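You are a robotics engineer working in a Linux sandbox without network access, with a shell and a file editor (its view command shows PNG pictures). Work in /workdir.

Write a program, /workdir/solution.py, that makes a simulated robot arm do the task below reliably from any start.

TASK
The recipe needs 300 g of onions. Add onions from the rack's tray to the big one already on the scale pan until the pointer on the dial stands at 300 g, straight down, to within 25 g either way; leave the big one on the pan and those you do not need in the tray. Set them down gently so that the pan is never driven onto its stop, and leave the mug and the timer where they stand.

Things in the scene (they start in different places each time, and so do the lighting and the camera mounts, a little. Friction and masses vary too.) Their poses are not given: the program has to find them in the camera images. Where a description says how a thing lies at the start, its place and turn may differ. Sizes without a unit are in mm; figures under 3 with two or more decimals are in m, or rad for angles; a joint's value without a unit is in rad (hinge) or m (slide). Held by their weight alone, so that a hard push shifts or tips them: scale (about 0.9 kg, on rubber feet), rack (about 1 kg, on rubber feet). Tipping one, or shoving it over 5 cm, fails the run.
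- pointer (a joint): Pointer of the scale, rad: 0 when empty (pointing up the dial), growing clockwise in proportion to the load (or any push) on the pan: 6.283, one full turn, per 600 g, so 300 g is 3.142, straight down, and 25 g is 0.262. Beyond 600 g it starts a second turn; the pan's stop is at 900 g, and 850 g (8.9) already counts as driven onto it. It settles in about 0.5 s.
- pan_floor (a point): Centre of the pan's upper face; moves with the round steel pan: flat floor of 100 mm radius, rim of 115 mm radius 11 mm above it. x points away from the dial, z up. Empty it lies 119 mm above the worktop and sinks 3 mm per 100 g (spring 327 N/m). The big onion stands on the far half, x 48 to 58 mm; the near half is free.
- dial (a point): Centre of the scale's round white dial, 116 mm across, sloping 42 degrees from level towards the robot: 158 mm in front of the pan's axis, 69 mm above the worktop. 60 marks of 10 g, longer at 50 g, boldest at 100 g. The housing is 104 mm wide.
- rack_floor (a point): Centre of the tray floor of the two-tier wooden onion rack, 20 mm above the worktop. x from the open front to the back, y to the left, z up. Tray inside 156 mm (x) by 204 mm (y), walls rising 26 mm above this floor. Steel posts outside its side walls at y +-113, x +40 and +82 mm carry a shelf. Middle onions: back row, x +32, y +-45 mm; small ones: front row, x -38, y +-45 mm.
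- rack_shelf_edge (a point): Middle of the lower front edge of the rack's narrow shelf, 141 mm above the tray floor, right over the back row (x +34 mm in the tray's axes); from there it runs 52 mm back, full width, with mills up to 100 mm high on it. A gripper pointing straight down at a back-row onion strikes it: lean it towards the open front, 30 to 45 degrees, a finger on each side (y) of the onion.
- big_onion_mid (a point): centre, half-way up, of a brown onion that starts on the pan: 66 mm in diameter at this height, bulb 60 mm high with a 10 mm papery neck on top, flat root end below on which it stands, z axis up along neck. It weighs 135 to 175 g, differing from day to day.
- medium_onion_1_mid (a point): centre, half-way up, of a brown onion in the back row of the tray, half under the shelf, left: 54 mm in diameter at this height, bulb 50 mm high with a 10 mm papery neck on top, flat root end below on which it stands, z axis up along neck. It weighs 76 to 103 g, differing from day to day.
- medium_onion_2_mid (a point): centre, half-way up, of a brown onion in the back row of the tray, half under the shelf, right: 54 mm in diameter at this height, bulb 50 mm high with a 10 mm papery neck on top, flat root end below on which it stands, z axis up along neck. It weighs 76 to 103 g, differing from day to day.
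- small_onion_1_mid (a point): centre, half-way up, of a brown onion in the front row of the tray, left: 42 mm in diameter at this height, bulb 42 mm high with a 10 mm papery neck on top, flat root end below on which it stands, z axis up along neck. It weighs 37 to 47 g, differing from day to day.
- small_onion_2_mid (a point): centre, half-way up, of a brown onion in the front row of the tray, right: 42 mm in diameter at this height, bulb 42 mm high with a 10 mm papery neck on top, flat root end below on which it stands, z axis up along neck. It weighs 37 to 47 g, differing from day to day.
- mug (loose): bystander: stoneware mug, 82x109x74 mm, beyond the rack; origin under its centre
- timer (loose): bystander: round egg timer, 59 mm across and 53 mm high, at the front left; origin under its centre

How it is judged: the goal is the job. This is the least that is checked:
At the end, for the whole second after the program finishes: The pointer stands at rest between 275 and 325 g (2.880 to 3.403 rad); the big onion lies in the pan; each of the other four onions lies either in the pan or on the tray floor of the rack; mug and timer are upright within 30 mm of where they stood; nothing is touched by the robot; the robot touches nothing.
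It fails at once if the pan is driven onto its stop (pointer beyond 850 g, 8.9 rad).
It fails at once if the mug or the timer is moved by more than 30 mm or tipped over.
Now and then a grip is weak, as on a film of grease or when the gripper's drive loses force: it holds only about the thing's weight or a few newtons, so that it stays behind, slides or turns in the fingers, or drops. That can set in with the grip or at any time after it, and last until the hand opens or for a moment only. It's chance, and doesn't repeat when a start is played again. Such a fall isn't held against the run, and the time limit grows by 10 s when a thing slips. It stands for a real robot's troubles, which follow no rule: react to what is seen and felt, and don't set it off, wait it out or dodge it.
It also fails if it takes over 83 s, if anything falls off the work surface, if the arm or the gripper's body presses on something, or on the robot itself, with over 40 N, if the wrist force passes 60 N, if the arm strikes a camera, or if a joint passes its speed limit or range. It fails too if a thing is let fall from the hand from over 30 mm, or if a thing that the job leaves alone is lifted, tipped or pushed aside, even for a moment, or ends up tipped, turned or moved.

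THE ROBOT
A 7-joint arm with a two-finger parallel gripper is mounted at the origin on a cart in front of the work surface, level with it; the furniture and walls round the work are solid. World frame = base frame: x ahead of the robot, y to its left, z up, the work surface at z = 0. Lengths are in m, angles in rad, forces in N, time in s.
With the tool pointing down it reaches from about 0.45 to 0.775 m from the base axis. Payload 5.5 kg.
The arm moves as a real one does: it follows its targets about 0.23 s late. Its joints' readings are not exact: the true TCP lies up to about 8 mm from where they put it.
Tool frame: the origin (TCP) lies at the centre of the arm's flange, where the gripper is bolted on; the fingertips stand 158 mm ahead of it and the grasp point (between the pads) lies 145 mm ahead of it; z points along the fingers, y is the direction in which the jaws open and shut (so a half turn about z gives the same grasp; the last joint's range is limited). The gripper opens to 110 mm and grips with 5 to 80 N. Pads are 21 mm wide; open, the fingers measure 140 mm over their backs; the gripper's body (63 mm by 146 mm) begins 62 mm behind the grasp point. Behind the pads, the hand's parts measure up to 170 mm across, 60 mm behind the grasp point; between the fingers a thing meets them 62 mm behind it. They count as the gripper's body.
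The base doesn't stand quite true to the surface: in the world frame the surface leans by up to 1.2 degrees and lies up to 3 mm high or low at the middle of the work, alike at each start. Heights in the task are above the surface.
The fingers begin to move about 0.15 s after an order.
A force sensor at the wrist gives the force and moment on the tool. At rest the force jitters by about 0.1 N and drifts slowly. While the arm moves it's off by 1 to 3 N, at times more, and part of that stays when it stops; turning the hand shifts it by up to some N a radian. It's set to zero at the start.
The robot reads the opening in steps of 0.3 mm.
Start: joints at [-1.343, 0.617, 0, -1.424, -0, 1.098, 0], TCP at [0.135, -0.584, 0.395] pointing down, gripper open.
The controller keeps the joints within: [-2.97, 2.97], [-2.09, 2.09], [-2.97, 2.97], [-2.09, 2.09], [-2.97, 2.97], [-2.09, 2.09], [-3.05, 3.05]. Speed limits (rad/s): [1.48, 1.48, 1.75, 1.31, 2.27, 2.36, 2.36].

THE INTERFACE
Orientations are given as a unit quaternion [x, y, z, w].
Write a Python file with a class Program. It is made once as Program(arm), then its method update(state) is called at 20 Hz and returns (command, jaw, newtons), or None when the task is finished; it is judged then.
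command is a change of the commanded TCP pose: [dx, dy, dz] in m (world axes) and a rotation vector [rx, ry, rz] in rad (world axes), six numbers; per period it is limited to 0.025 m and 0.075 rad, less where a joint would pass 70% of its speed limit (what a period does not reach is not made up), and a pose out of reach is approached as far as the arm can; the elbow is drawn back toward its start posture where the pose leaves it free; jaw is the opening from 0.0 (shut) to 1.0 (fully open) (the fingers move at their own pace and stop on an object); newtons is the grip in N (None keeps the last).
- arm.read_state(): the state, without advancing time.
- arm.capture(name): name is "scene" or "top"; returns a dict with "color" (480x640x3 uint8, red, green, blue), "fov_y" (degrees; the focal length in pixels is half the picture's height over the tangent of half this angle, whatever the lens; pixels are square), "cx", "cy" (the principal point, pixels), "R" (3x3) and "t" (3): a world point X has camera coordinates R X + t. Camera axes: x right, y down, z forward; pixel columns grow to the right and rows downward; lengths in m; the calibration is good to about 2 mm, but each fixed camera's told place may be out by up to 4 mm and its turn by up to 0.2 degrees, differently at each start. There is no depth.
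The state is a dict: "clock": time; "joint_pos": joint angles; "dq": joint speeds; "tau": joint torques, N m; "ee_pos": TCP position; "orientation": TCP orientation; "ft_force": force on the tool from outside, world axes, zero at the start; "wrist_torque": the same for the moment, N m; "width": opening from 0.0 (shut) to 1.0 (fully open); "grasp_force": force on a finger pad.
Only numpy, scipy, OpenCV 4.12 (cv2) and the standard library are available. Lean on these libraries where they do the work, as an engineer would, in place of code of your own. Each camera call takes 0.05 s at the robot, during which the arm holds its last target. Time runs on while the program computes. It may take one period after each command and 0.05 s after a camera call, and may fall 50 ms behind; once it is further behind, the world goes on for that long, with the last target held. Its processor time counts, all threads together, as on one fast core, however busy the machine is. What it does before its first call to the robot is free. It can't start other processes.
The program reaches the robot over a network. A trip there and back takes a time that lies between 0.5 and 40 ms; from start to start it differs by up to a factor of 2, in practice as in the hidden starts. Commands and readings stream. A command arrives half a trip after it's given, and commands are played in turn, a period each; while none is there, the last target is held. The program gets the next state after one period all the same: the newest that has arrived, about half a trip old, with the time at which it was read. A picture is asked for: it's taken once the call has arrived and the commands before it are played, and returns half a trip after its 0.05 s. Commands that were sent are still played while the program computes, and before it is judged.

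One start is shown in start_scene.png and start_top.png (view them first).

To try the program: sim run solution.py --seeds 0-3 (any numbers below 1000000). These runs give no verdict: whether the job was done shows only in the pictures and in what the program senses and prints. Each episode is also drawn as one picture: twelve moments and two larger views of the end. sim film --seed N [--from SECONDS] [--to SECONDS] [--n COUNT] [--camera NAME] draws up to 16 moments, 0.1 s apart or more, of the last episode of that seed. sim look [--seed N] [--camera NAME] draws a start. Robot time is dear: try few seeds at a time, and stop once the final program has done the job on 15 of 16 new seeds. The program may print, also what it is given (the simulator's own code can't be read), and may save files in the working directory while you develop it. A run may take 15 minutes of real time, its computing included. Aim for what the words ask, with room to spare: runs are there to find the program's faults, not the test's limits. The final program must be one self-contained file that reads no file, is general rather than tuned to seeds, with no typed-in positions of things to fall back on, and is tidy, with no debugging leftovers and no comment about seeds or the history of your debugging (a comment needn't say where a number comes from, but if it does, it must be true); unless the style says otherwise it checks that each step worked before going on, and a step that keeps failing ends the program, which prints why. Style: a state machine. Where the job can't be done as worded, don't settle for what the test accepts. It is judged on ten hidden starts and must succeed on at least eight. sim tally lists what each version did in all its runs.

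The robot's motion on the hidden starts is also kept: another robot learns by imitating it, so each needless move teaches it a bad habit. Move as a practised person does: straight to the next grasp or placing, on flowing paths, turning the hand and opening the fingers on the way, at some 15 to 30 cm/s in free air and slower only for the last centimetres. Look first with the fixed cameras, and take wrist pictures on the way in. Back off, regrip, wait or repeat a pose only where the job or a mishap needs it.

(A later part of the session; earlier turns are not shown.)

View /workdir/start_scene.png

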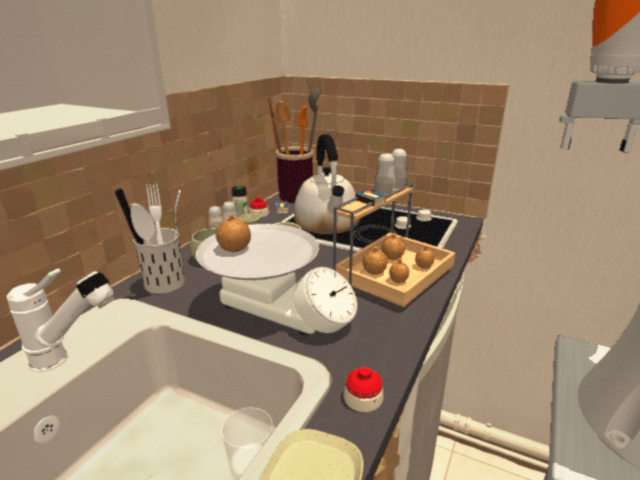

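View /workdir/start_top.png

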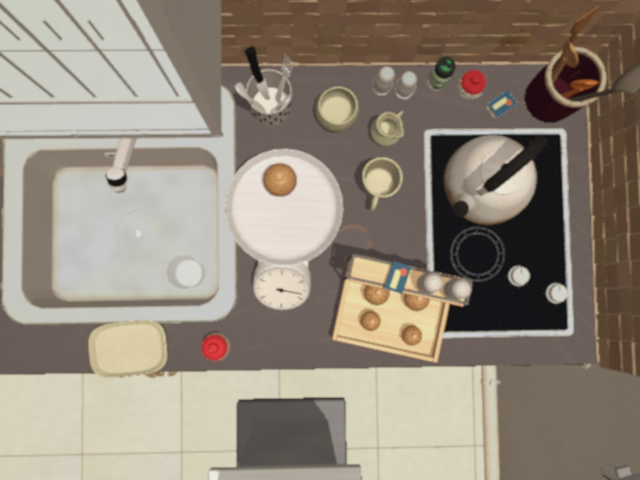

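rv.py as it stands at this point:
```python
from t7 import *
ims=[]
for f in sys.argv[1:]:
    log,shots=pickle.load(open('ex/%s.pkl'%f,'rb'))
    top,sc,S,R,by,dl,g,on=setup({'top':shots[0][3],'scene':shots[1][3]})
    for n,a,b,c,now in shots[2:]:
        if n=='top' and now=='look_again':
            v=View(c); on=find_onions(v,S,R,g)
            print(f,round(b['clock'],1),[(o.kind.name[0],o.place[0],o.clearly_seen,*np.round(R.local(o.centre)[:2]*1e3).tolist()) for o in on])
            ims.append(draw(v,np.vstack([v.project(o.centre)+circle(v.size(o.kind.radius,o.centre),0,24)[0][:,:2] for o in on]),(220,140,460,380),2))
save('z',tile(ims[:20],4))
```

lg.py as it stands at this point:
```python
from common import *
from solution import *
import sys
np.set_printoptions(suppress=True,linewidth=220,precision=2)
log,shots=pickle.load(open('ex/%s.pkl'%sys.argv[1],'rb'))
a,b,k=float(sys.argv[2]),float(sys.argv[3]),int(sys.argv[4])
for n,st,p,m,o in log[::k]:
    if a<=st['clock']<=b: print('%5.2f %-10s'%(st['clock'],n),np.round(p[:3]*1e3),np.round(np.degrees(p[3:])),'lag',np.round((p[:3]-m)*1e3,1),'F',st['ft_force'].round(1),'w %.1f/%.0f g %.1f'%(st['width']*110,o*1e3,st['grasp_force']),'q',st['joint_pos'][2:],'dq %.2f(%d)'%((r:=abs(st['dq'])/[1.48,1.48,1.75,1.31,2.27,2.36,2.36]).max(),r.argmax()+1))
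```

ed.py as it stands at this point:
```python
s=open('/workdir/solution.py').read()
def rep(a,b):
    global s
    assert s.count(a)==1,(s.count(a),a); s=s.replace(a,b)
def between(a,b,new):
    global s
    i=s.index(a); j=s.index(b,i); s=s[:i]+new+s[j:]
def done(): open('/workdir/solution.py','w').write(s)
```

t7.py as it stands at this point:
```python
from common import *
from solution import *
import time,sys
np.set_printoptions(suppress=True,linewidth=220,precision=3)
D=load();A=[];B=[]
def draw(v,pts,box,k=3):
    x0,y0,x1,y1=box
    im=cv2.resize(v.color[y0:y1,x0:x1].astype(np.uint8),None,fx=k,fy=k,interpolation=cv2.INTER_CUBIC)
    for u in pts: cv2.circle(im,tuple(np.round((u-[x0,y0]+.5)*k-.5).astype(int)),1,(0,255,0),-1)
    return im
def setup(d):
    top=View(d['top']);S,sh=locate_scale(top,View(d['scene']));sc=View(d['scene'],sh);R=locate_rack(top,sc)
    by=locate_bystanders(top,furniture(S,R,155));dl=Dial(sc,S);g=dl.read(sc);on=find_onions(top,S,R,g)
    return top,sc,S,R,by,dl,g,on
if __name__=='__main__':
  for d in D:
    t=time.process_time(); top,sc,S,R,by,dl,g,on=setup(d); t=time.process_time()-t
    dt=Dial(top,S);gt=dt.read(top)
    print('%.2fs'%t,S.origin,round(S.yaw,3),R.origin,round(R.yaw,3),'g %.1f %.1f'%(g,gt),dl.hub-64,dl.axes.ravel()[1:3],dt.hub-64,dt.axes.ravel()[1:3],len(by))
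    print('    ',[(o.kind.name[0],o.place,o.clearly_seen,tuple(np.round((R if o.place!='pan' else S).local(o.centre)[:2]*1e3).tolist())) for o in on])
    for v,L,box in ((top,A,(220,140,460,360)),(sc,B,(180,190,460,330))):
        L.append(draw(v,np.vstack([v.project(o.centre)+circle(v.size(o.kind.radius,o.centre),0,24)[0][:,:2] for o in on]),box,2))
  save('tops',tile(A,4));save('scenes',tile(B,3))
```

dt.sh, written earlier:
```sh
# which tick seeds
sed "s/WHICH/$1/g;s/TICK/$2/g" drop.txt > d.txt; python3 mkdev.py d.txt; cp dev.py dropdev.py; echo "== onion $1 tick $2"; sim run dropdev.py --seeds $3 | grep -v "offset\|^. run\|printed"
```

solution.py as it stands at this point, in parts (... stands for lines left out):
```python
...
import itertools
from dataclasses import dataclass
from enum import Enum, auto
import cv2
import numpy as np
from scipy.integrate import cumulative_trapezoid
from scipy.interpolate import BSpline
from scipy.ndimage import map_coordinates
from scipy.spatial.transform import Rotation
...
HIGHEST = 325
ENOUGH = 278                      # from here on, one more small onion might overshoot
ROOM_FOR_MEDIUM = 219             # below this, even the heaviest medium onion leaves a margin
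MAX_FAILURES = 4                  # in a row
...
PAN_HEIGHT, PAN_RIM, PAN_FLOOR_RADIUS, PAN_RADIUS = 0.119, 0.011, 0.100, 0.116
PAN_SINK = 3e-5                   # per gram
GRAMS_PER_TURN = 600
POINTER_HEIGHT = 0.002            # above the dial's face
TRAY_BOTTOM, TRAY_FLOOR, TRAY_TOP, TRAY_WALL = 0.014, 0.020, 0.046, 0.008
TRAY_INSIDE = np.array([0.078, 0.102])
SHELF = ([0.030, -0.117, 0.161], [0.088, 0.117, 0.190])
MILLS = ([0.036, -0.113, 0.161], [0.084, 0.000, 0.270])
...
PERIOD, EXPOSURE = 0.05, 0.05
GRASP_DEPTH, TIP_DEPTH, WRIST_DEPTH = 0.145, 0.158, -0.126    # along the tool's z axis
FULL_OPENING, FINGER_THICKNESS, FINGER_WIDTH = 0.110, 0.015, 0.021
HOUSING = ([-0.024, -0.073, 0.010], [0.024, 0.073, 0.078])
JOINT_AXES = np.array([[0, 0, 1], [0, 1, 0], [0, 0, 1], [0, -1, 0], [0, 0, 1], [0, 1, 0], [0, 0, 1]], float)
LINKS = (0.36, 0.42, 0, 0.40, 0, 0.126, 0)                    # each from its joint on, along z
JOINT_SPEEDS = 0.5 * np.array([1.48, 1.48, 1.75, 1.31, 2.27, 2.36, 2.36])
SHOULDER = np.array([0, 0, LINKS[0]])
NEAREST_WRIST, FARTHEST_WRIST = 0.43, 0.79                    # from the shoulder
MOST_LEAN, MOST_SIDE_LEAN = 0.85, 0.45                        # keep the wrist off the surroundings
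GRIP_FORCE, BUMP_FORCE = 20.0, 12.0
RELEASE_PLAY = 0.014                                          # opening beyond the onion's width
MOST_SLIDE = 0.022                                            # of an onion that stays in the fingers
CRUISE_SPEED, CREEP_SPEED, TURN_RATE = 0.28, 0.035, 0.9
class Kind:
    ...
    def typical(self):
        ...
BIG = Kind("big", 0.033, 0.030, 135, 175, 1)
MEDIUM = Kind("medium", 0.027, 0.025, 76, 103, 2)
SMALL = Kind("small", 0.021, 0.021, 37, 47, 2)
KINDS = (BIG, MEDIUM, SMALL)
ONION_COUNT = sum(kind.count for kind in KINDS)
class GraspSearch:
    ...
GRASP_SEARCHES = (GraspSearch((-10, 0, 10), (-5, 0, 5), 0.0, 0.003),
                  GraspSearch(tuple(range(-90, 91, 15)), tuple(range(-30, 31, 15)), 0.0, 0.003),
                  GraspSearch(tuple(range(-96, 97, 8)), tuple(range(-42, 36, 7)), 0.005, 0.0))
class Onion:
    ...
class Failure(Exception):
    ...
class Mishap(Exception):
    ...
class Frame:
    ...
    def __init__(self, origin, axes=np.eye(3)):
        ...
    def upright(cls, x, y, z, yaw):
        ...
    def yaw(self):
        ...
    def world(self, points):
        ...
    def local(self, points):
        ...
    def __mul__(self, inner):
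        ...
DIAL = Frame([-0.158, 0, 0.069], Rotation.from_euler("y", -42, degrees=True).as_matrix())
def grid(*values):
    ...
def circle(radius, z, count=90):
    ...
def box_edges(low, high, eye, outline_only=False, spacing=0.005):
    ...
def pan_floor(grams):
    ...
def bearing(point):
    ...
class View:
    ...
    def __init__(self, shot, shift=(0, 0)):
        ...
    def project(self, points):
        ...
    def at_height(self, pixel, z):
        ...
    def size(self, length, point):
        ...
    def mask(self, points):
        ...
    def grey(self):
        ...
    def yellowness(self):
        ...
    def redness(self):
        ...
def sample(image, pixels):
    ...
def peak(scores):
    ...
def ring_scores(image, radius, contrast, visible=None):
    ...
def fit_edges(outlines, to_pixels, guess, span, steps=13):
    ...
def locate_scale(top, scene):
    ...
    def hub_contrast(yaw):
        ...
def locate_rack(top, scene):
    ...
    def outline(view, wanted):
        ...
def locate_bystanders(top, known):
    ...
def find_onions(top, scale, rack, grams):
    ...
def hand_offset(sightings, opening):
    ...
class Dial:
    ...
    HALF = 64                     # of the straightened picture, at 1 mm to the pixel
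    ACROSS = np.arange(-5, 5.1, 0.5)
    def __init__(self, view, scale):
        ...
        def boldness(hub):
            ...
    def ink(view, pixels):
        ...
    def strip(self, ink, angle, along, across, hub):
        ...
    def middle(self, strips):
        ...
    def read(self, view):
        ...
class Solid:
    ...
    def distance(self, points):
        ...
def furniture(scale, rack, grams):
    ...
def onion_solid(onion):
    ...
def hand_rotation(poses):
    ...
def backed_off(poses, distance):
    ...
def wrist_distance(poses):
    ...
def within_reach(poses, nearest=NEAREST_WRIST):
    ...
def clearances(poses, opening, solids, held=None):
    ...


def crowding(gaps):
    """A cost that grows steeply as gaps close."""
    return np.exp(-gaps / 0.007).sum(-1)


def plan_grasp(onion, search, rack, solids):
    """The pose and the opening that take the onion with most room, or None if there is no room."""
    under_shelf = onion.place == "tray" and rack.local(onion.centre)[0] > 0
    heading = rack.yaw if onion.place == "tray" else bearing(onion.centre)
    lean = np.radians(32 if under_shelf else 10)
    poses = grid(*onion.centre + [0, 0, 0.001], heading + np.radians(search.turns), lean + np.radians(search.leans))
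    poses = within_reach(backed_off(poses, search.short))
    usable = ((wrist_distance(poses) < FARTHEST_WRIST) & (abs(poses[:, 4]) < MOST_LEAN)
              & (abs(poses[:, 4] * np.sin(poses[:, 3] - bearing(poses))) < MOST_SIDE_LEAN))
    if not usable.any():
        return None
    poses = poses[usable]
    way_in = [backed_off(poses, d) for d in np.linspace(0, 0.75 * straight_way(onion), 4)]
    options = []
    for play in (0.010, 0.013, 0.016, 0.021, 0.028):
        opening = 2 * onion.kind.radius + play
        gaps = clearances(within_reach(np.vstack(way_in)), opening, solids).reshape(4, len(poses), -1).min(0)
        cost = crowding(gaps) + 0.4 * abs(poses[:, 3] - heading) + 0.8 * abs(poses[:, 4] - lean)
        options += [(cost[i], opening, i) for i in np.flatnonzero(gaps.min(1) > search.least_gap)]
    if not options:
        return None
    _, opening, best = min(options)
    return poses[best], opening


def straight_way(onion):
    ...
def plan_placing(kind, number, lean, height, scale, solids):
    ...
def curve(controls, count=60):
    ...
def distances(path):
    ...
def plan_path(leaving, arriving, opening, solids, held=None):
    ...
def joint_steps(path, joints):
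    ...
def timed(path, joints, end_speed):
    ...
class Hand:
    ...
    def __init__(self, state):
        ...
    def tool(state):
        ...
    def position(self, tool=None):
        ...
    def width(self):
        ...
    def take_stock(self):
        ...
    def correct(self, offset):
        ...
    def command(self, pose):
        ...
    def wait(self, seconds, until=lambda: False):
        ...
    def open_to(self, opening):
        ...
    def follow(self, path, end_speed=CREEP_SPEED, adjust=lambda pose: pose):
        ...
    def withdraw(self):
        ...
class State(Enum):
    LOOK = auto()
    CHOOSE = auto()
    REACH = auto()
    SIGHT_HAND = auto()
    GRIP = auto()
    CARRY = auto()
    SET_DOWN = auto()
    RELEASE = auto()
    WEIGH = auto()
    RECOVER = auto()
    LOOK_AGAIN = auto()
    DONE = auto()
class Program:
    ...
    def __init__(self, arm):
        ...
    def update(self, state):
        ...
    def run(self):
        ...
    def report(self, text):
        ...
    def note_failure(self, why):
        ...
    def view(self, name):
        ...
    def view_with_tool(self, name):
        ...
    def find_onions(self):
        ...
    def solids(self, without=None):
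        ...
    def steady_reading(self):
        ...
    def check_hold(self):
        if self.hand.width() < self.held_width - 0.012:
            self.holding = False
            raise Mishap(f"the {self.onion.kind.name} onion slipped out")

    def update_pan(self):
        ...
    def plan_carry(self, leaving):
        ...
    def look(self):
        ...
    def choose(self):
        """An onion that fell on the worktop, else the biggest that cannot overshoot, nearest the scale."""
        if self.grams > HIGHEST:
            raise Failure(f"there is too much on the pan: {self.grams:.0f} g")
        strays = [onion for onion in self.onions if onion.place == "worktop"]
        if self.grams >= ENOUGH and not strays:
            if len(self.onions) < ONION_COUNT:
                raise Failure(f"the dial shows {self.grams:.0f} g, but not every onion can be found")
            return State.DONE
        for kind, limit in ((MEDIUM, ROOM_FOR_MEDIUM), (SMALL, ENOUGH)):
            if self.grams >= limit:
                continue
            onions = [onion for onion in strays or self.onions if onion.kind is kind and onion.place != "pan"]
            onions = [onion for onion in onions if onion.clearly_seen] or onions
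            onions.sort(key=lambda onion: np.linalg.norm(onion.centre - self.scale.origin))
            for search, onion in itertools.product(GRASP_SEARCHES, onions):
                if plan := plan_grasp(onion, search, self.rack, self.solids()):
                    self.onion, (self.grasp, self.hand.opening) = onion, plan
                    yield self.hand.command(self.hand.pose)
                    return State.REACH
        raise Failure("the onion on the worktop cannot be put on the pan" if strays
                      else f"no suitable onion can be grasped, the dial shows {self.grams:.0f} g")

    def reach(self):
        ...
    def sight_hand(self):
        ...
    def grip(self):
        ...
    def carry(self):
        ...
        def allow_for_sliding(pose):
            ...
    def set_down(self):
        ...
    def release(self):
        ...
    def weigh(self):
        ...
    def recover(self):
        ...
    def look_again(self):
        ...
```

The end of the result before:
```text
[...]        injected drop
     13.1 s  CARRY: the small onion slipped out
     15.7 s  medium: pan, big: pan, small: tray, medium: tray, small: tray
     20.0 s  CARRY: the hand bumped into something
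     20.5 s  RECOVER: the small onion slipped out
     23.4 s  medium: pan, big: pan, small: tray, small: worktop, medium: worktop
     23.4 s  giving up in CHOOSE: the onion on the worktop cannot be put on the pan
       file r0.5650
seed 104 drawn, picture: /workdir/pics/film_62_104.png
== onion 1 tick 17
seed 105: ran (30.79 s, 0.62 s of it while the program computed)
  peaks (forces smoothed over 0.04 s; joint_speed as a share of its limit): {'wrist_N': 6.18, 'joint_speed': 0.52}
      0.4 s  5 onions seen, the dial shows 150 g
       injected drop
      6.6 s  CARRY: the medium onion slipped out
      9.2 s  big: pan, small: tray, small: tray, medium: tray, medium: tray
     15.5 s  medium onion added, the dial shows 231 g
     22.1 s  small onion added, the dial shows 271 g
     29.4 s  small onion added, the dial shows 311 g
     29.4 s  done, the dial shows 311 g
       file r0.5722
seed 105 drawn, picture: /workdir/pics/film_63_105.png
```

```bash
cd /workdir; python3 rv.py r0.5650 r0.5802 r0.5884; python3 lg.py r0.5650 15.5 20.6 2 | cut -c1-125; sim film --seed 104 --from 17.5 --to 20.5 --n 12
```

View /workdir/pics/z.png

```text
r0.5650 13.6 [('m', 'p', True, 60.0, 332.0), ('b', 'p', True, 144.0, 332.0), ('s', 't', True, -32.0, -44.0), ('m', 't', True, 32.0, -46.0)]
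r0.5650 15.3 [('m', 'p', True, 60.0, 332.0), ('b', 'p', True, 144.0, 332.0), ('s', 't', True, -32.0, -44.0), ('m', 't', True, 32.0, -46.0), ('s', 't', True, -54.0, 79.0)]
r0.5650 15.6 [('m', 'p', True, 60.0, 332.0), ('b', 'p', True, 144.0, 332.0), ('s', 't', True, -32.0, -44.0), ('m', 't', True, 32.0, -46.0), ('s', 't', True, -54.0, 79.0)]
r0.5650 20.9 [('m', 'p', True, 60.0, 332.0), ('b', 'p', True, 144.0, 332.0), ('s', 't', False, 41.0, 45.0)]
r0.5650 23.1 [('m', 'p', True, 60.0, 332.0), ('b', 'p', True, 144.0, 332.0), ('s', 'w', True, 11.0, 178.0), ('s', 't', True, 40.0, 43.0), ('m', 'w', False, 16.0, 224.0)]
r0.5650 23.3 [('m', 'p', True, 60.0, 332.0), ('b', 'p', True, 144.0, 332.0), ('s', 't', True, 40.0, 43.0), ('s', 'w', True, 11.0, 178.0), ('m', 'w', False, 16.0, 224.0)]
r0.5802 13.7 [('m', 'p', True, 10.0, 324.0), ('b', 'p', True, 83.0, 347.0), ('s', 't', True, -35.0, -41.0), ('m', 't', True, 32.0, -45.0), ('s', 't', False, 49.0, 54.0)]
r0.5802 15.8 [('b', 'p', True, 83.0, 347.0), ('m', 'p', True, 10.0, 324.0), ('m', 't', True, 32.0, -45.0), ('s', 't', True, -34.0, -43.0), ('s', 'w', True, -7.0, 194.0)]
r0.5802 16.0 [('m', 'p', True, 10.0, 324.0), ('b', 'p', True, 83.0, 347.0), ('m', 't', True, 32.0, -45.0), ('s', 't', True, -34.0, -43.0), ('s', 'w', True, -6.0, 194.0)]
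r0.5884 6.4 [('b', 'p', True, 156.0, 269.0), ('m', 't', True, 33.0, -46.0), ('m', 't', True, 32.0, 40.0), ('s', 'w', False, -138.0, -43.0)]
r0.5884 7.9 [('b', 'p', True, 156.0, 269.0), ('s', 't', True, -36.0, 45.0), ('s', 't', True, -32.0, -42.0), ('m', 't', True, 34.0, 41.0), ('m', 't', True, 33.0, -46.0)]
r0.5884 8.2 [('b', 'p', True, 156.0, 269.0), ('s', 't', True, -36.0, 45.0), ('s', 't', True, -32.0, -42.0), ('m', 't', True, 34.0, 41.0), ('m', 't', True, 33.0, -46.0)]
15.54 look_again [ 389. -298.  220.] [-37.   0.] lag [-0.8 -1.  -0.5] F [0.3 0.1 0.2] w 55.9/56 g 0.0 q [-0.11 -1.8   0.06  0
15.82 reach      [ 390. -296.  219.] [-37.   0.] lag [ 0.1  0.8 -1.3] F [0.2 0.3 0.2] w 55.9/70 g 0.0 q [-0.1  -1.8   0.05  0
15.92 reach      [ 391. -292.  217.] [-37.   0.] lag [ 1.8  5.  -3.3] F [-0.1  0.   0.5] w 55.9/70 g 0.0 q [-0.1  -1.8   0.05
16.02 reach      [ 394. -286.  214.] [-36.   1.] lag [ 3.8  9.8 -5.7] F [-0.6 -0.2  0.6] w 67.2/70 g 0.0 q [-0.1  -1.81  0.05
16.12 reach      [ 397. -278.  210.] [-36.   1.] lag [ 6.1 15.4 -8.4] F [-0.8 -0.1 -0.2] w 69.7/70 g 0.0 q [-0.09 -1.81  0.05
16.22 reach      [ 402. -267.  205.] [-35.   2.] lag [  9.1  22.6 -11.9] F [ 0.1 -1.   0.4] w 70.0/70 g 0.0 q [-0.09 -1.82  0
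16.32 reach      [ 409. -250.  197.] [-33.   3.] lag [ 13.1  32.4 -16.7] F [-0.9 -1.5  0.4] w 70.0/70 g 0.0 q [-0.08 -1.83  0
16.42 reach      [ 418. -228.  185.] [-31.   4.] lag [ 18.4  45.5 -23.1] F [-1.7 -0.7  0.7] w 70.0/70 g 0.0 q [-0.07 -1.85  0
16.52 reach      [ 428. -204.  174.] [-29.   5.] lag [ 22.6  56.  -28.1] F [-1.  -2.8  1.4] w 70.0/70 g 0.0 q [-0.06 -1.87  0
16.62 reach      [ 438. -180.  162.] [-27.   6.] lag [ 24.7  61.7 -30.8] F [-0.8 -2.3  1.1] w 70.0/70 g 0.0 q [-0.05 -1.9   0
16.72 reach      [ 448. -156.  150.] [-25.   8.] lag [ 25.4  64.1 -31.9] F [1.1 0.7 0. ] w 70.0/70 g 0.0 q [-0.03 -1.93  0.01
16.82 reach      [ 458. -134.  136.] [-23.   9.] lag [ 25.5  63.4 -34.6] F [ 0.5  2.5 -0.5] w 70.0/70 g 0.0 q [-0.02 -1.95  0
16.92 reach      [ 465. -121.  121.] [-21.  10.] lag [ 23.1  54.  -38.2] F [1.3 0.1 1.8] w 70.0/70 g 0.0 q [-0.01 -1.97 -0.01
17.02 reach      [ 469. -117.  106.] [-21.  10.] lag [ 17.5  35.7 -40.6] F [1.9 2.3 1. ] w 70.0/70 g 0.0 q [-0.01 -1.99 -0.03
17.12 reach      [ 472. -118.   87.] [-21.  10.] lag [ 12.4  16.8 -45.4] F [0.4 1.9 0.2] w 70.0/70 g 0.0 q [-0.01 -2.   -0.04
17.22 reach      [ 475. -119.   71.] [-21.  10.] lag [  9.2   5.3 -46.7] F [-0.6  3.1  1.5] w 70.0/70 g 0.0 q [-0.01 -2.   -0
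17.32 reach      [ 477. -120.   60.] [-21.  10.] lag [  6.8   0.4 -41.7] F [-0.5  2.2 -0.3] w 70.0/70 g 0.0 q [-0.01 -2.   -0
17.42 reach      [ 478. -120.   51.] [-21.  10.] lag [  4.9  -1.3 -33.4] F [ 1.1  1.  -0.8] w 70.0/70 g 0.0 q [-0.01 -1.99 -0
17.52 reach      [ 479. -121.   46.] [-21.  10.] lag [  3.4  -1.7 -25.4] F [ 0.1  0.7 -1.2] w 70.0/70 g 0.0 q [-0.01 -1.99 -0
17.62 reach      [ 480. -121.   42.] [-21.  10.] lag [  2.3  -1.7 -18.7] F [-0.1  0.9 -1.2] w 70.0/70 g 0.0 q [-0.01 -1.98 -0
17.72 grip       [ 480. -121.   42.] [-21.  10.] lag [  1.1  -1.3 -10.7] F [-0.3  0.6 -1.2] w 70.0/70 g 0.0 q [-0.02 -1.97 -0
17.82 grip       [ 480. -121.   42.] [-21.  10.] lag [ 0.2 -1.  -5.3] F [-0.6  0.4 -1. ] w 70.0/70 g 0.0 q [-0.02 -1.97 -0.05
17.92 grip       [ 480. -121.   42.] [-21.  10.] lag [-0.2 -0.9 -2.5] F [-0.   0.1 -0.1] w 70.0/0 g 0.0 q [-0.02 -1.97 -0.05 
18.08 grip       [ 480. -121.   42.] [-21.  10.] lag [-0.5 -0.7 -0.9] F [-0.2 -0.1  0.1] w 58.4/0 g 0.0 q [-0.02 -1.97 -0.05 
18.18 carry      [ 479. -121.   46.] [-21.  10.] lag [-1.2 -0.8  3.3] F [-1.4  4.6  5.5] w 50.4/0 g 20.0 q [-0.02 -1.97 -0.05
18.28 carry      [ 478. -120.   51.] [-21.  10.] lag [-2.1 -0.4  8.8] F [ 0.3  2.2 -1. ] w 50.4/0 g 20.0 q [-0.02 -1.97 -0.05
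18.38 carry      [ 477. -120.   59.] [-21.  10.] lag [-3.1  0.4 14.8] F [ 0.8 -3.3 -3.6] w 50.4/0 g 19.9 q [-0.02 -1.97 -0.05
18.48 carry      [ 475. -119.   71.] [-21.  10.] lag [-4.2  0.9 22. ] F [ 0.7 -4.9 -3.6] w 50.4/0 g 19.9 q [-0.02 -1.97 -0.05
18.58 carry      [ 472. -118.   87.] [-21.  10.] lag [-5.7  1.4 31.7] F [ 0.9 -2.3 -7.2] w 50.7/0 g 19.7 q [-0.02 -1.98 -0.05
18.68 carry      [ 470. -116.  106.] [-21.  10.] lag [-6.6  2.4 41.3] F [ 1.3 -1.4 -7.1] w 50.7/0 g 19.6 q [-0.02 -1.98 -0.05
18.78 carry      [ 474. -110.  121.] [-19.  10.] lag [-0.8  7.5 43.2] F [-0.8 -3.6 -7.2] w 51.0/0 g 19.4 q [-0.01 -1.99 -0.05
18.88 carry      [486. -99. 133.] [-17.  10.] lag [12.7 17.5 40.1] F [ 0.4 -2.8 -5.4] w 51.0/0 g 19.1 q [-0.01 -2.   -0.05  0
18.98 carry      [505. -82. 143.] [-12.  10.] lag [30.9 30.4 34.1] F [-0.2 -4.4 -7.4] w 51.3/0 g 18.9 q [-0.01 -2.   -0.05  0
19.08 carry      [526. -65. 149.] [-7. 10.] lag [44.8 39.8 26.9] F [-3.  -4.6 -7.8] w 51.0/0 g 19.0 q [ 0.01 -1.98 -0.06  0.4
19.18 carry      [547. -47. 156.] [-3. 10.] lag [52.3 44.7 22.2] F [ 0.6 -2.  -6.7] w 51.0/0 g 19.1 q [ 0.03 -1.94 -0.06  0.4
19.28 carry      [568. -30. 162.] [ 2. 10.] lag [55.3 46.9 19.9] F [ 1.6 -2.9 -2.1] w 50.1/0 g 19.7 q [ 0.05 -1.9  -0.07  0.5
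19.38 carry      [588. -13. 177.] [ 7. 10.] lag [54.9 47.2 26.1] F [ 3.4 -2.2  7.2] w 49.2/0 g 25.8 q [ 0.08 -1.84 -0.08  0.5
19.48 carry      [607.   2. 189.] [11. 10.] lag [53.9 45.4 31.3] F [-1.4 -1.  -4.5] w 49.2/0 g 19.9 q [ 0.11 -1.78 -0.09  0.6
19.58 recover    [563. -35. 163.] [11. 10.] lag [-10.3  -7.6  -5.5] F [  5.3 -17.1  -5.2] w 48.9/0 g 19.1 q [ 0.13 -1.71 -0.1
19.68 recover    [563. -35. 163.] [11. 10.] lag [-26.3 -21.9 -15.3] F [2.4 3.  1.2] w 37.9/0 g 19.1 q [ 0.16 -1.66 -0.1   0.7
19.78 recover    [563. -35. 163.] [11. 10.] lag [-30.2 -25.6 -18. ] F [-0.   0.2  0.4] w 37.6/0 g 19.3 q [ 0.17 -1.64 -0.1   
19.88 recover    [563. -35. 163.] [11. 10.] lag [-31.2 -26.6 -18.9] F [-0.1 -0.1 -0.3] w 37.3/0 g 18.8 q [ 0.17 -1.64 -0.1   
19.98 recover    [563. -35. 163.] [11. 10.] lag [-31.5 -26.8 -19.2] F [-0.2 -0.  -0.5] w 36.7/0 g 17.3 q [ 0.17 -1.64 -0.09  
20.08 recover    [595.  -8. 182.] [11. 10.] lag [-0. -0. -0.] F [-0.3  0.2 -0.4] w 36.7/0 g 17.2 q [ 0.16 -1.64 -0.09  0.72 -
20.18 recover    [595.  -8. 182.] [11. 10.] lag [-0.1 -0.1 -0.1] F [-0.2  0.  -0.4] w 36.7/0 g 17.2 q [ 0.16 -1.64 -0.09  0.7
20.28 recover    [595.  -8. 182.] [11. 10.] lag [-0.1 -0.1 -0.1] F [-0.2  0.2 -0.3] w 36.7/0 g 17.2 q [ 0.15 -1.64 -0.08  0.7
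20.38 recover    [595.  -8. 182.] [11. 10.] lag [-0.1 -0.1 -0.1] F [-0.2  0.2 -0.3] w 36.7/0 g 17.2 q [ 0.15 -1.64 -0.08  0.7
20.48 recover    [595.  -8. 182.] [11. 10.] lag [-0.1 -0.1 -0.1] F [-0.2  0.2 -0.3] w 36.7/0 g 17.2 q [ 0.15 -1.64 -0.07  0.7
20.58 recover    [595.  -8. 182.] [11. 10.] lag [-0. -0.  0.] F [-0.1  0.1 -0.3] w 36.7/56 g 17.2 q [ 0.14 -1.64 -0.07  0.72 
picture: /workdir/pics/part_1_104.png
```

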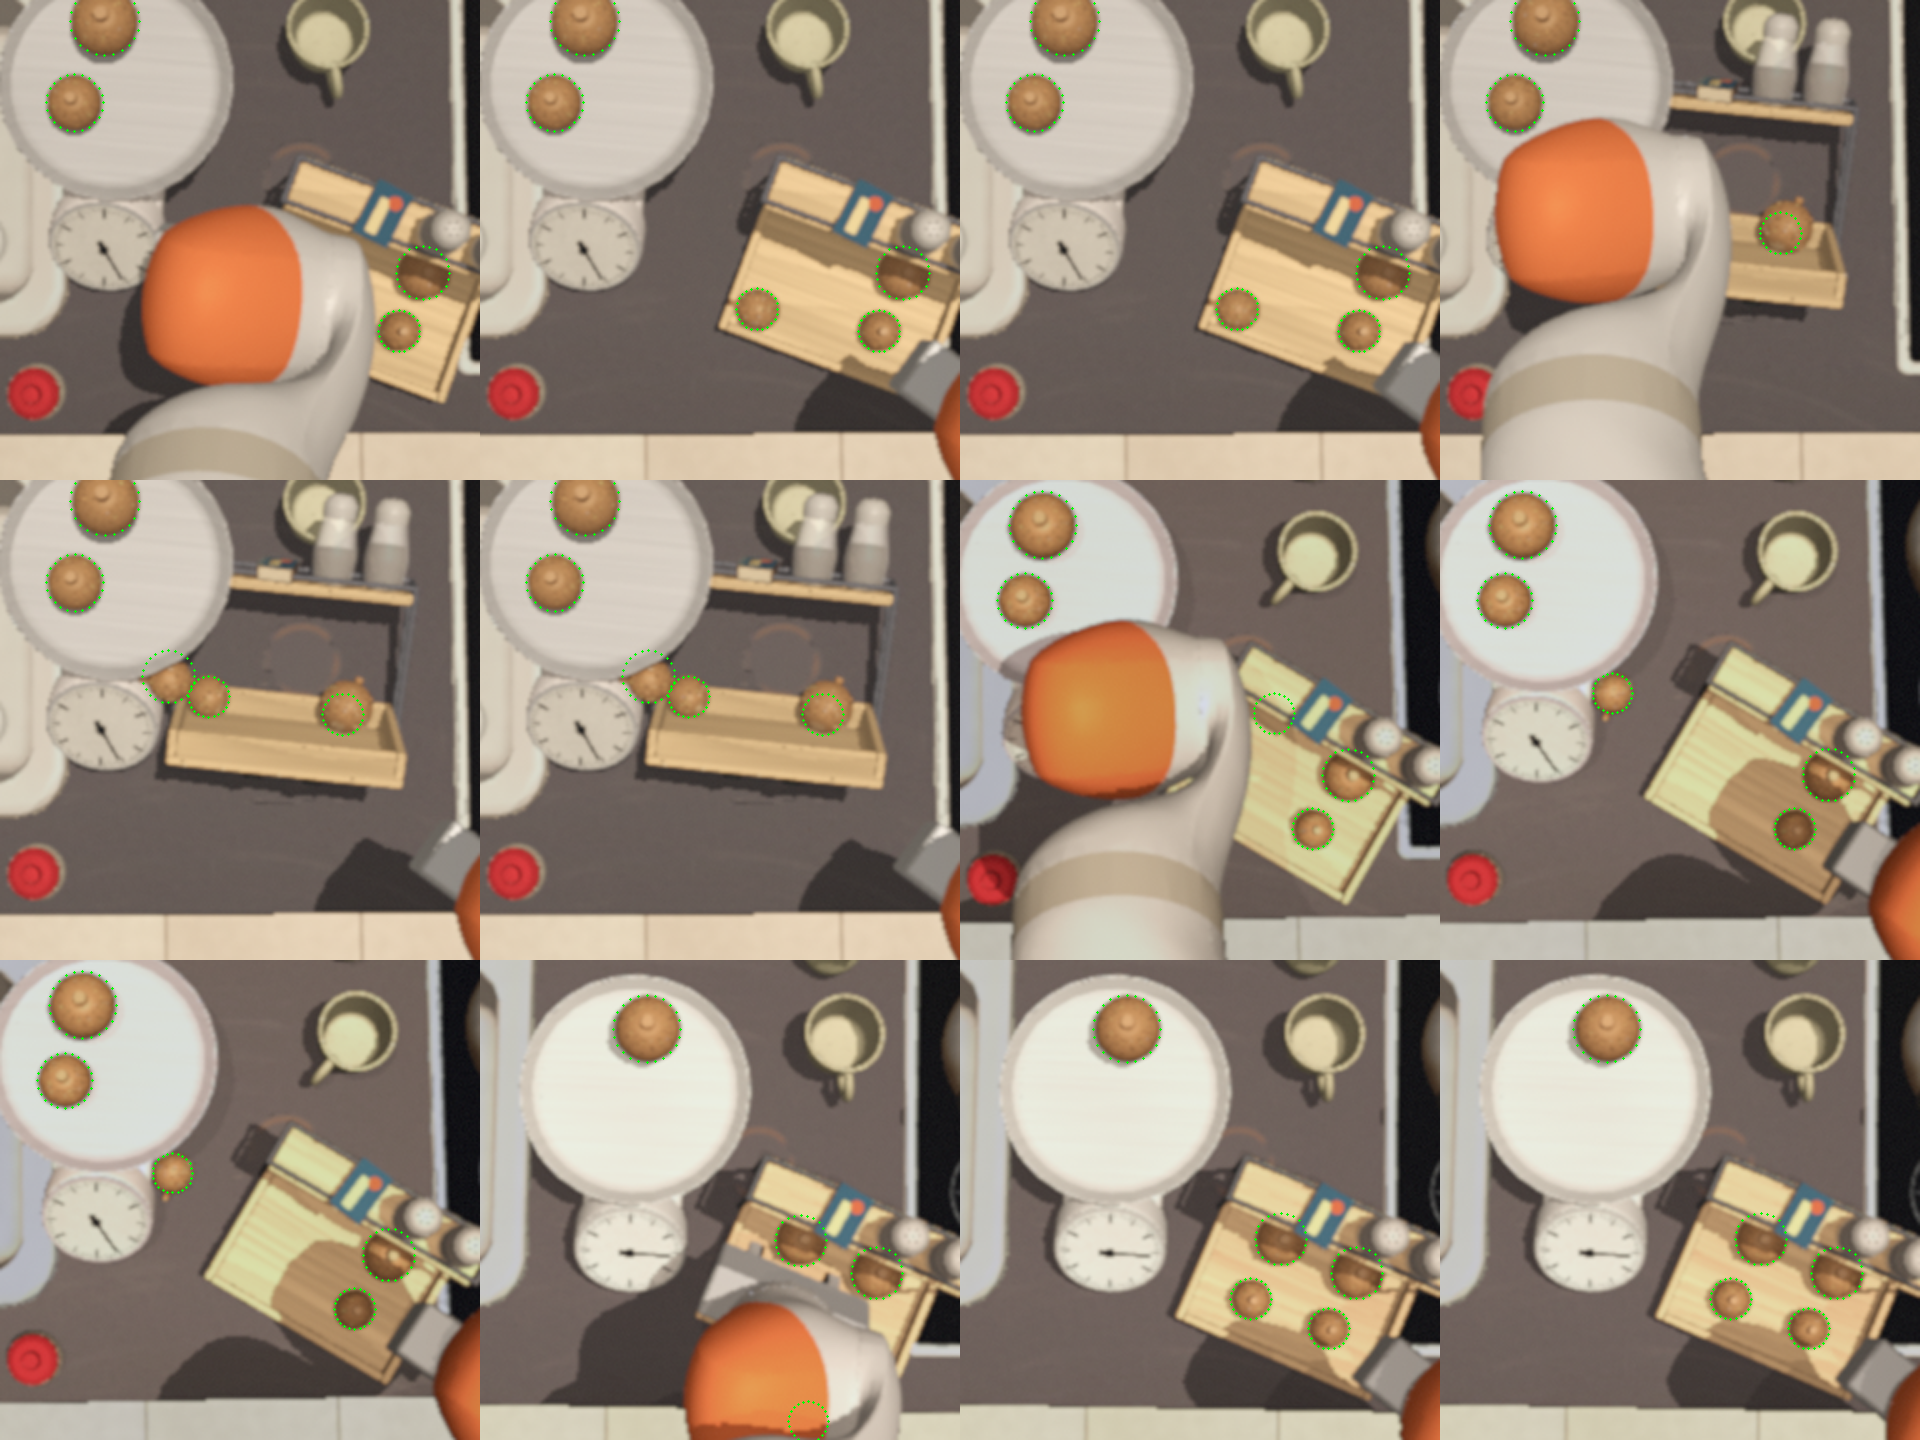

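```bash
cd /workdir; python3 - <<'E'
from ed import *
rep('''def plan_grasp(onion, search, rack, solids):
    """The pose and the opening that take the onion with most room, or None if there is no room."""''','''def plan_grasp(onion, search, rack, others):
    """The pose and the opening that take the onion with most room among the other solids, or None."""''')
rep('''    if not usable.any():
        return None
    poses = poses[usable]
''','''    usable &= clearances(poses, 2 * onion.kind.radius, others).min(1) > search.least_gap    # room to shut
    if not usable.any():
        return None
    poses, solids = poses[usable], [*others, onion_solid(onion)]
''')
rep("plan_grasp(onion, search, self.rack, self.solids()):","plan_grasp(onion, search, self.rack, self.solids(without=onion)):")
rep("if self.hand.width() < self.held_width - 0.012:","if self.hand.width() < self.onion.kind.radius:")
rep('''if onion.place == "worktop"]
        if self.grams >= ENOUGH and not strays:
            if len(self.onions) < ONION_COUNT:''','''if onion.place == "worktop" and onion.clearly_seen]
        if self.grams >= ENOUGH and not strays:
            if sum(onion.place != "worktop" for onion in self.onions) < ONION_COUNT:''')
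rep('''            onions = [onion for onion in strays or self.onions if onion.kind is kind and onion.place != "pan"]
''','''            onions = [onion for onion in strays or in_tray if onion.kind is kind]
''')
rep('''        for kind, limit in''','''        in_tray = [onion for onion in self.onions if onion.place == "tray"]
        for kind, limit in''')
done()
E
cat > t12.py <<'E'
from t7 import *
# onions anywhere in the tray: the planned grasp must keep both fingers inside the walls
top,sc,S,R,by,dl,g,on=setup(D[3]); base=furniture(S,R,g)+by
for kind in (SMALL,MEDIUM):
    print(kind.name)
    for x in np.linspace(.078-kind.radius,-.078+kind.radius,7):
        row=''
        for y in np.linspace(.102-kind.radius,-.102+kind.radius,13):
            o=Onion(kind,R.world([x,y,.02+kind.mid_height]),'tray'); c='.'
            for i,s in enumerate(GRASP_SEARCHES):
                if p:=plan_grasp(o,s,R,base):
                    tips=R.local(p[0][:3]+hand_rotation(p[0]).apply([[0,p[1]/2,0],[0,-p[1]/2,0]]))
                    c=str(i) if (abs(tips[:,:2])<TRAY_INSIDE).all() else 'X'; break
            row+=c
        print('  ',row)
E
python3 t12.py; python3 t8.py | grep -c "^medium\|^small"; sh dt.sh 2 13 104;  sh dt.sh 1 15 106; sed -n '/^class Hand/,$p' solution.py
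```

```text
small
   ..110000022..
   ..000000000..
   ..000000000..
   .2000000000..
   .20000000002.
   .20000000002.
   ..000000000..
medium
   ..000000011..
   ..000000000..
   .2000000000..
   .2000000000..
   .20000000002.
   .20000000002.
   ..000000000..
108
== onion 2 tick 13
seed 104: ran (28.76 s, 0.71 s of it while the program computed)
  peaks (forces smoothed over 0.04 s; joint_speed as a share of its limit): {'wrist_N': 6.0, 'joint_speed': 0.46}
      0.5 s  5 onions seen, the dial shows 155 g
      8.9 s  medium onion added, the dial shows 255 g
       injected drop
     13.2 s  CARRY: the small onion slipped out
     15.9 s  medium: pan, big: pan, small: tray, medium: tray, small: tray
     19.1 s  CARRY: the small onion slipped out
     21.3 s  medium: pan, big: pan, small: tray, medium: tray, small: tray
     27.4 s  small onion added, the dial shows 298 g
     27.4 s  done, the dial shows 298 g
       file r0.5650
seed 104 drawn, picture: /workdir/pics/film_64_104.png
== onion 1 tick 15
seed 106: ran (24.07 s, 0.68 s of it while the program computed)
  peaks (forces smoothed over 0.04 s; joint_speed as a share of its limit): {'wrist_N': 4.44, 'joint_speed': 0.5}
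      0.5 s  5 onions seen, the dial shows 171 g
       injected drop
      6.8 s  CARRY: the medium onion slipped out
      9.7 s  big: pan, small: tray, medium: tray, small: tray, medium: tray
     15.9 s  small onion added, the dial shows 208 g
     22.7 s  small onion added, the dial shows 253 g
     22.7 s  giving up in CHOOSE: no suitable onion can be grasped, the dial shows 253 g
       file r0.5896
seed 106 drawn, picture: /workdir/pics/film_65_106.png
class Hand:
    """Turns poses in the cameras' frame into commands. Its generators yield one command per period."""

    def __init__(self, state):
        self.state = state
        self.offset = np.zeros(3)
        self.opening = FULL_OPENING
        self.take_stock()

    @staticmethod
    def tool(state):
        return Frame(state["ee_pos"], Rotation.from_quat(state["orientation"]).as_matrix())

    def position(self, tool=None):
        """The grasp point as measured, now or for the given tool frame."""
        return (tool or self.tool(self.state)).world([0, 0, GRASP_DEPTH]) + self.offset

    def width(self):
        return self.state["width"] * FULL_OPENING

    def take_stock(self):
        """With the arm at rest, take its measured pose as the commanded one."""
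        tool = self.tool(self.state)
        self.target = tool.origin, Rotation.from_matrix(tool.axes)
        yaw = np.arctan2(-tool.axes[0, 1], tool.axes[1, 1])
        self.pose = np.r_[self.position(), yaw, np.arctan2(-tool.axes[2, 0], -tool.axes[2, 2])]

    def correct(self, offset):
        self.pose = self.pose + np.r_[offset - self.offset, 0, 0]
        self.offset = offset

    def command(self, pose):
        rotation = hand_rotation(pose)
        origin = pose[:3] - self.offset - rotation.apply([0, 0, GRASP_DEPTH])
        change = np.r_[origin - self.target[0], (rotation * self.target[1].inv()).as_rotvec()]
        self.pose, self.target = pose, (origin, rotation)
        return change, self.opening / FULL_OPENING, GRIP_FORCE

    def wait(self, seconds, until=lambda: False):
        """Hold still; returns whether `until` came true in time."""
        end = self.state["clock"] + seconds
        while not until():
            if self.state["clock"] >= end:
                return False
            yield self.command(self.pose)
        return True

    def open_to(self, opening):
        self.opening = opening
        if not (yield from self.wait(1.5, lambda: self.width() > opening - 0.004)):
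            raise Mishap("the fingers did not open")

    def follow(self, path, end_speed=CREEP_SPEED, adjust=lambda pose: pose):
        """Move along the path, stopping at a bump. `adjust` sees each pose before it is sent."""
        force = self.state["ft_force"]
        for pose in timed(path, self.state["joint_pos"], end_speed):
            if np.linalg.norm(self.state["ft_force"]) > max(BUMP_FORCE, np.linalg.norm(force) + 5):
                self.pose = np.r_[self.position(), self.pose[3:]]
                raise Mishap("the hand bumped into something")
            yield self.command(adjust(pose))

    def withdraw(self):
        """Draw the fingers back until they are clear of an onion between them."""
        yield from self.follow(curve([self.pose, backed_off(self.pose, 0.06)]), end_speed=0.08)


class State(Enum):
    LOOK = auto()
    CHOOSE = auto()
    REACH = auto()
    SIGHT_HAND = auto()
    GRIP = auto()
    CARRY = auto()
    SET_DOWN = auto()
    RELEASE = auto()
    WEIGH = auto()
    RECOVER = auto()
    LOOK_AGAIN = auto()
    DONE = auto()


class Program:
    """The state machine. Each state is a generator that yields commands and returns the next state."""

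    def __init__(self, arm):
        self.arm = arm
        self.hand = self.steps = None
        self.hand_sighted = False
        self.failures = 0
        self.holding = False

    def update(self, state):
        if self.steps is None:
            self.hand, self.steps = Hand(state), self.run()
        self.hand.state = state
        return next(self.steps, None)

    def run(self):
        handlers = {State.LOOK: self.look, State.CHOOSE: self.choose, State.REACH: self.reach,
                    State.SIGHT_HAND: self.sight_hand, State.GRIP: self.grip, State.CARRY: self.carry,
                    State.SET_DOWN: self.set_down, State.RELEASE: self.release, State.WEIGH: self.weigh,
                    State.RECOVER: self.recover, State.LOOK_AGAIN: self.look_again}
        state = State.LOOK
        while state is not State.DONE:
            try:
                state = yield from handlers[state]()
            except Mishap as mishap:
                self.mishap, state = f"{state.name}: {mishap}", State.RECOVER
            except Failure as failure:
                self.report(f"giving up in {state.name}: {failure}")
                return
        self.report(f"done, the dial shows {self.grams:.0f} g")

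    # -- helpers

    def report(self, text):
        print(f"{self.hand.state['clock']:5.1f} s  {text}")

    def note_failure(self, why):
        self.report(why)
        self.failures += 1
        if self.failures > MAX_FAILURES:
            raise Failure(f"{self.failures} tries in a row went wrong")

    def view(self, name):
        return View(self.arm.capture(name), self.scene_shift if name == "scene" else (0, 0))

    def view_with_tool(self, name):
        """A picture, and the tool's measured frame at the moment it was taken."""
        before, view, after = self.arm.read_state(), self.view(name), self.arm.read_state()
        early, late = Hand.tool(before), Hand.tool(after)
        share = EXPOSURE / max(after["clock"] - before["clock"], EXPOSURE)
        turn = Rotation.from_matrix(early.axes @ late.axes.T) ** share
        return view, Frame(late.origin + share * (early.origin - late.origin), turn.as_matrix() @ late.axes)

    def find_onions(self):
        return find_onions(self.view("top"), self.scale, self.rack, self.grams)

    def solids(self, without=None):
        return (furniture(self.scale, self.rack, self.grams) + self.bystanders
                + [onion_solid(onion) for onion in self.onions if onion is not without])

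    def steady_reading(self):
        """The dial's reading once two pictures in a row agree."""
        last = None
        for _ in range(20):
            grams = self.dial.read(self.view("scene"))
            if grams is not None and last is not None and abs(grams - last) < 1.5:
                return (grams + last) / 2
            last = grams
            yield self.hand.command(self.hand.pose)
        raise Failure("the pointer cannot be read or does not come to rest")

    def check_hold(self):
        if self.hand.width() < self.onion.kind.radius:
            self.holding = False
            raise Mishap(f"the {self.onion.kind.name} onion slipped out")

    def update_pan(self):
        """Onions set on the pan may have rolled: take their places from a new picture if it shows them all."""
        known = [onion for onion in self.onions if onion.place == "pan"]
        if len(known) > 1:
            seen = [onion for onion in self.find_onions() if onion.place == "pan"]
            if len(seen) == len(known):
                self.onions = [onion for onion in self.onions if onion.place != "pan"] + seen

    def plan_carry(self, leaving):
        kind, solids = self.onion.kind, self.solids(without=self.onion)
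        height = pan_floor(self.grams) + kind.mid_height + self.grasp[2] - self.onion.centre[2]
        added = sum(onion.place == "pan" and onion.kind is not BIG for onion in self.onions)
        self.spot = plan_placing(kind, added, max(self.grasp[4], 0), height, self.scale, solids)
        self.carry_path = plan_path(leaving, [self.spot + [0, 0, up, 0, 0] for up in (0.05, 0.008)],
                                    2 * kind.radius, solids, kind)

    # -- states

    def look(self):
        top, shot = View(self.arm.capture("top")), self.arm.capture("scene")
        self.scale, self.scene_shift = locate_scale(top, View(shot))
        scene = View(shot, self.scene_shift)
        self.rack = locate_rack(top, scene)
        self.bystanders = locate_bystanders(top, furniture(self.scale, self.rack, BIG.typical))
        self.dial = Dial(scene, self.scale)
        self.grams = yield from self.steady_reading()
        self.onions = find_onions(top, self.scale, self.rack, self.grams)
        self.report(f"{len(self.onions)} onions seen, the dial shows {self.grams:.0f} g")
        return State.CHOOSE

    def choose(self):
        """An onion that fell on the worktop, else the biggest that cannot overshoot, nearest the scale."""
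        if self.grams > HIGHEST:
            raise Failure(f"there is too much on the pan: {self.grams:.0f} g")
        strays = [onion for onion in self.onions if onion.place == "worktop" and onion.clearly_seen]
        if self.grams >= ENOUGH and not strays:
            if sum(onion.place != "worktop" for onion in self.onions) < ONION_COUNT:
                raise Failure(f"the dial shows {self.grams:.0f} g, but not every onion can be found")
            return State.DONE
        in_tray = [onion for onion in self.onions if onion.place == "tray"]
        for kind, limit in ((MEDIUM, ROOM_FOR_MEDIUM), (SMALL, ENOUGH)):
            if self.grams >= limit:
                continue
            onions = [onion for onion in strays or in_tray if onion.kind is kind]
            onions = [onion for onion in onions if onion.clearly_seen] or onions
            onions.sort(key=lambda onion: np.linalg.norm(onion.centre - self.scale.origin))
            for search, onion in itertools.product(GRASP_SEARCHES, onions):
                if plan := plan_grasp(onion, search, self.rack, self.solids(without=onion)):
                    self.onion, (self.grasp, self.hand.opening) = onion, plan
                    yield self.hand.command(self.hand.pose)
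                    return State.REACH
        raise Failure("the onion on the worktop cannot be put on the pan" if strays
                      else f"no suitable onion can be grasped, the dial shows {self.grams:.0f} g")

    def reach(self):
        """Go to the onion; the first time only to just short of it."""
        way_in = (straight_way(self.onion), 0.04, 0) if self.hand_sighted else (0.11, 0.06)
        path = plan_path([self.hand.pose], [within_reach(backed_off(self.grasp, d)) for d in way_in],
                         self.hand.opening, self.solids())
        yield from self.hand.follow(path)
        return State.GRIP if self.hand_sighted else State.SIGHT_HAND

    def sight_hand(self):
        """Measure the hand's true place in the cameras and go on to the onion."""
        for _ in range(3):
            offset, score = hand_offset([self.view_with_tool(name) for name in ("top", "scene")], self.hand.width())
            if score > 0.22:
                break
            yield from self.hand.wait(0.2)
        else:
            raise Failure("the hand cannot be made out in the pictures")
        self.hand.correct(offset)
        self.hand_sighted = True
        yield from self.hand.follow(curve([self.hand.pose, *(backed_off(self.grasp, d) for d in (0.042, 0.025, 0))]))
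        return State.GRIP

    def grip(self):
        """Shut the fingers, planning the way to the pan meanwhile. A weak grip is taken afresh."""
        hand, kind = self.hand, self.onion.kind
        if not (yield from hand.wait(1.0, lambda: np.linalg.norm(hand.position() - self.grasp[:3]) < 0.004)):
            raise Mishap("the hand did not get to the onion")
        opening, hand.opening = hand.opening, 0.0
        yield hand.command(hand.pose)
        self.update_pan()
        self.plan_carry([backed_off(self.grasp, d) for d in (0, 0.025, straight_way(self.onion))])
        firm = yield from hand.wait(0.7, lambda: hand.state["grasp_force"] > 0.8 * GRIP_FORCE)
        self.held_width = hand.width()
        if not -0.008 < self.held_width - 2 * kind.radius < 0.014:
            raise Mishap(f"the fingers shut to {self.held_width * 1000:.0f} mm on the {kind.name} onion")
        if not firm:
            self.note_failure("the grip is weak")
            yield from hand.open_to(opening)
            return State.GRIP
        self.holding = True
        return State.CARRY

    def carry(self):
        """Take the onion to just over the pan; higher if it slides to the fingertips on the way."""
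        extra = 0.0

        def allow_for_sliding(pose):
            nonlocal extra
            self.check_hold()
            if extra or abs(self.hand.width() - self.held_width) > 0.0012:
                extra = min(extra + 0.004, MOST_SLIDE)
            return pose + [0, 0, extra, 0, 0]

        yield from self.hand.follow(self.carry_path, adjust=allow_for_sliding)
        return State.SET_DOWN

    def set_down(self):
        """Lower the onion until the pointer starts to move, then by as much as its weight sinks the pan."""
        hand = self.hand
        while hand.position()[2] > self.spot[2] - 0.012:
            self.check_hold()
            view, tool = self.view_with_tool("scene")
            reading = self.dial.read(view)
            load = 0 if reading is None else (reading - self.grams + 50) % GRAMS_PER_TURN - 50
            if load > 12:
                z = hand.position(tool)[2] - (self.onion.kind.typical - min(load, 250)) * PAN_SINK
                yield hand.command(np.r_[hand.pose[:2], z, hand.pose[3:]])
                return State.RELEASE
            yield hand.command(np.r_[hand.pose[:2], max(hand.pose[2] - 0.0025, self.spot[2] - 0.014), hand.pose[3:]])
        raise Mishap("the pointer did not answer to the onion")

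    def release(self):
        hand = self.hand
        self.holding = False
        self.onion.centre, self.onion.place = self.spot[:3], "pan"
        yield from hand.open_to(max(self.held_width, 2 * self.onion.kind.radius) + RELEASE_PLAY)
        yield from hand.withdraw()
        return State.WEIGH

    def weigh(self):
        kind, before = self.onion.kind, self.grams
        self.grams = yield from self.steady_reading()
        if not kind.lightest - 8 < self.grams - before < kind.heaviest + 8:
            raise Mishap(f"the dial went from {before:.0f} to {self.grams:.0f} g with a {kind.name} onion")
        self.report(f"{kind.name} onion added, the dial shows {self.grams:.0f} g")
        self.failures = 0
        return State.CHOOSE

    def recover(self):
        """Come to rest. Carry on with an onion that is still held; else open and draw the fingers clear."""
        hand = self.hand
        yield from hand.wait(0.5)
        hand.take_stock()
        self.note_failure(self.mishap)
        if self.holding:
            self.check_hold()
            self.plan_carry([hand.pose, backed_off(hand.pose, 0.04)])
            return State.CARRY
        yield from hand.open_to(max(hand.width(), 2 * self.onion.kind.radius + RELEASE_PLAY))
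        if clearances(hand.pose[None], hand.opening, self.solids()).min() < 0.012:
            yield from hand.withdraw()
        return State.LOOK_AGAIN

    def look_again(self):
        """Find the onions afresh once they lie still, moving aside if the arm may hide one."""
        hand = self.hand
        self.onions = self.find_onions()
        if sum(onion.clearly_seen for onion in self.onions) < ONION_COUNT:
            yaw = bearing(self.rack.origin) - 0.25
            aside = np.array([0.49 * np.cos(yaw), 0.49 * np.sin(yaw), 0.22, yaw, 0])
            if np.linalg.norm(hand.pose - aside) > 0.02:
                path = plan_path([hand.pose], [aside], hand.opening, self.solids())
                yield from hand.follow(path, end_speed=0.08)
        for _ in range(12):
            yield from hand.wait(0.25)
            earlier, self.onions = self.onions, self.find_onions()
            if all(any(np.linalg.norm(onion.centre - other.centre) < 0.0015 for other in earlier)
                   for onion in self.onions):
                break
        self.grams = yield from self.steady_reading()
        self.report(", ".join(f"{onion.kind.name}: {onion.place}" for onion in self.onions))
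        return State.CHOOSE
```

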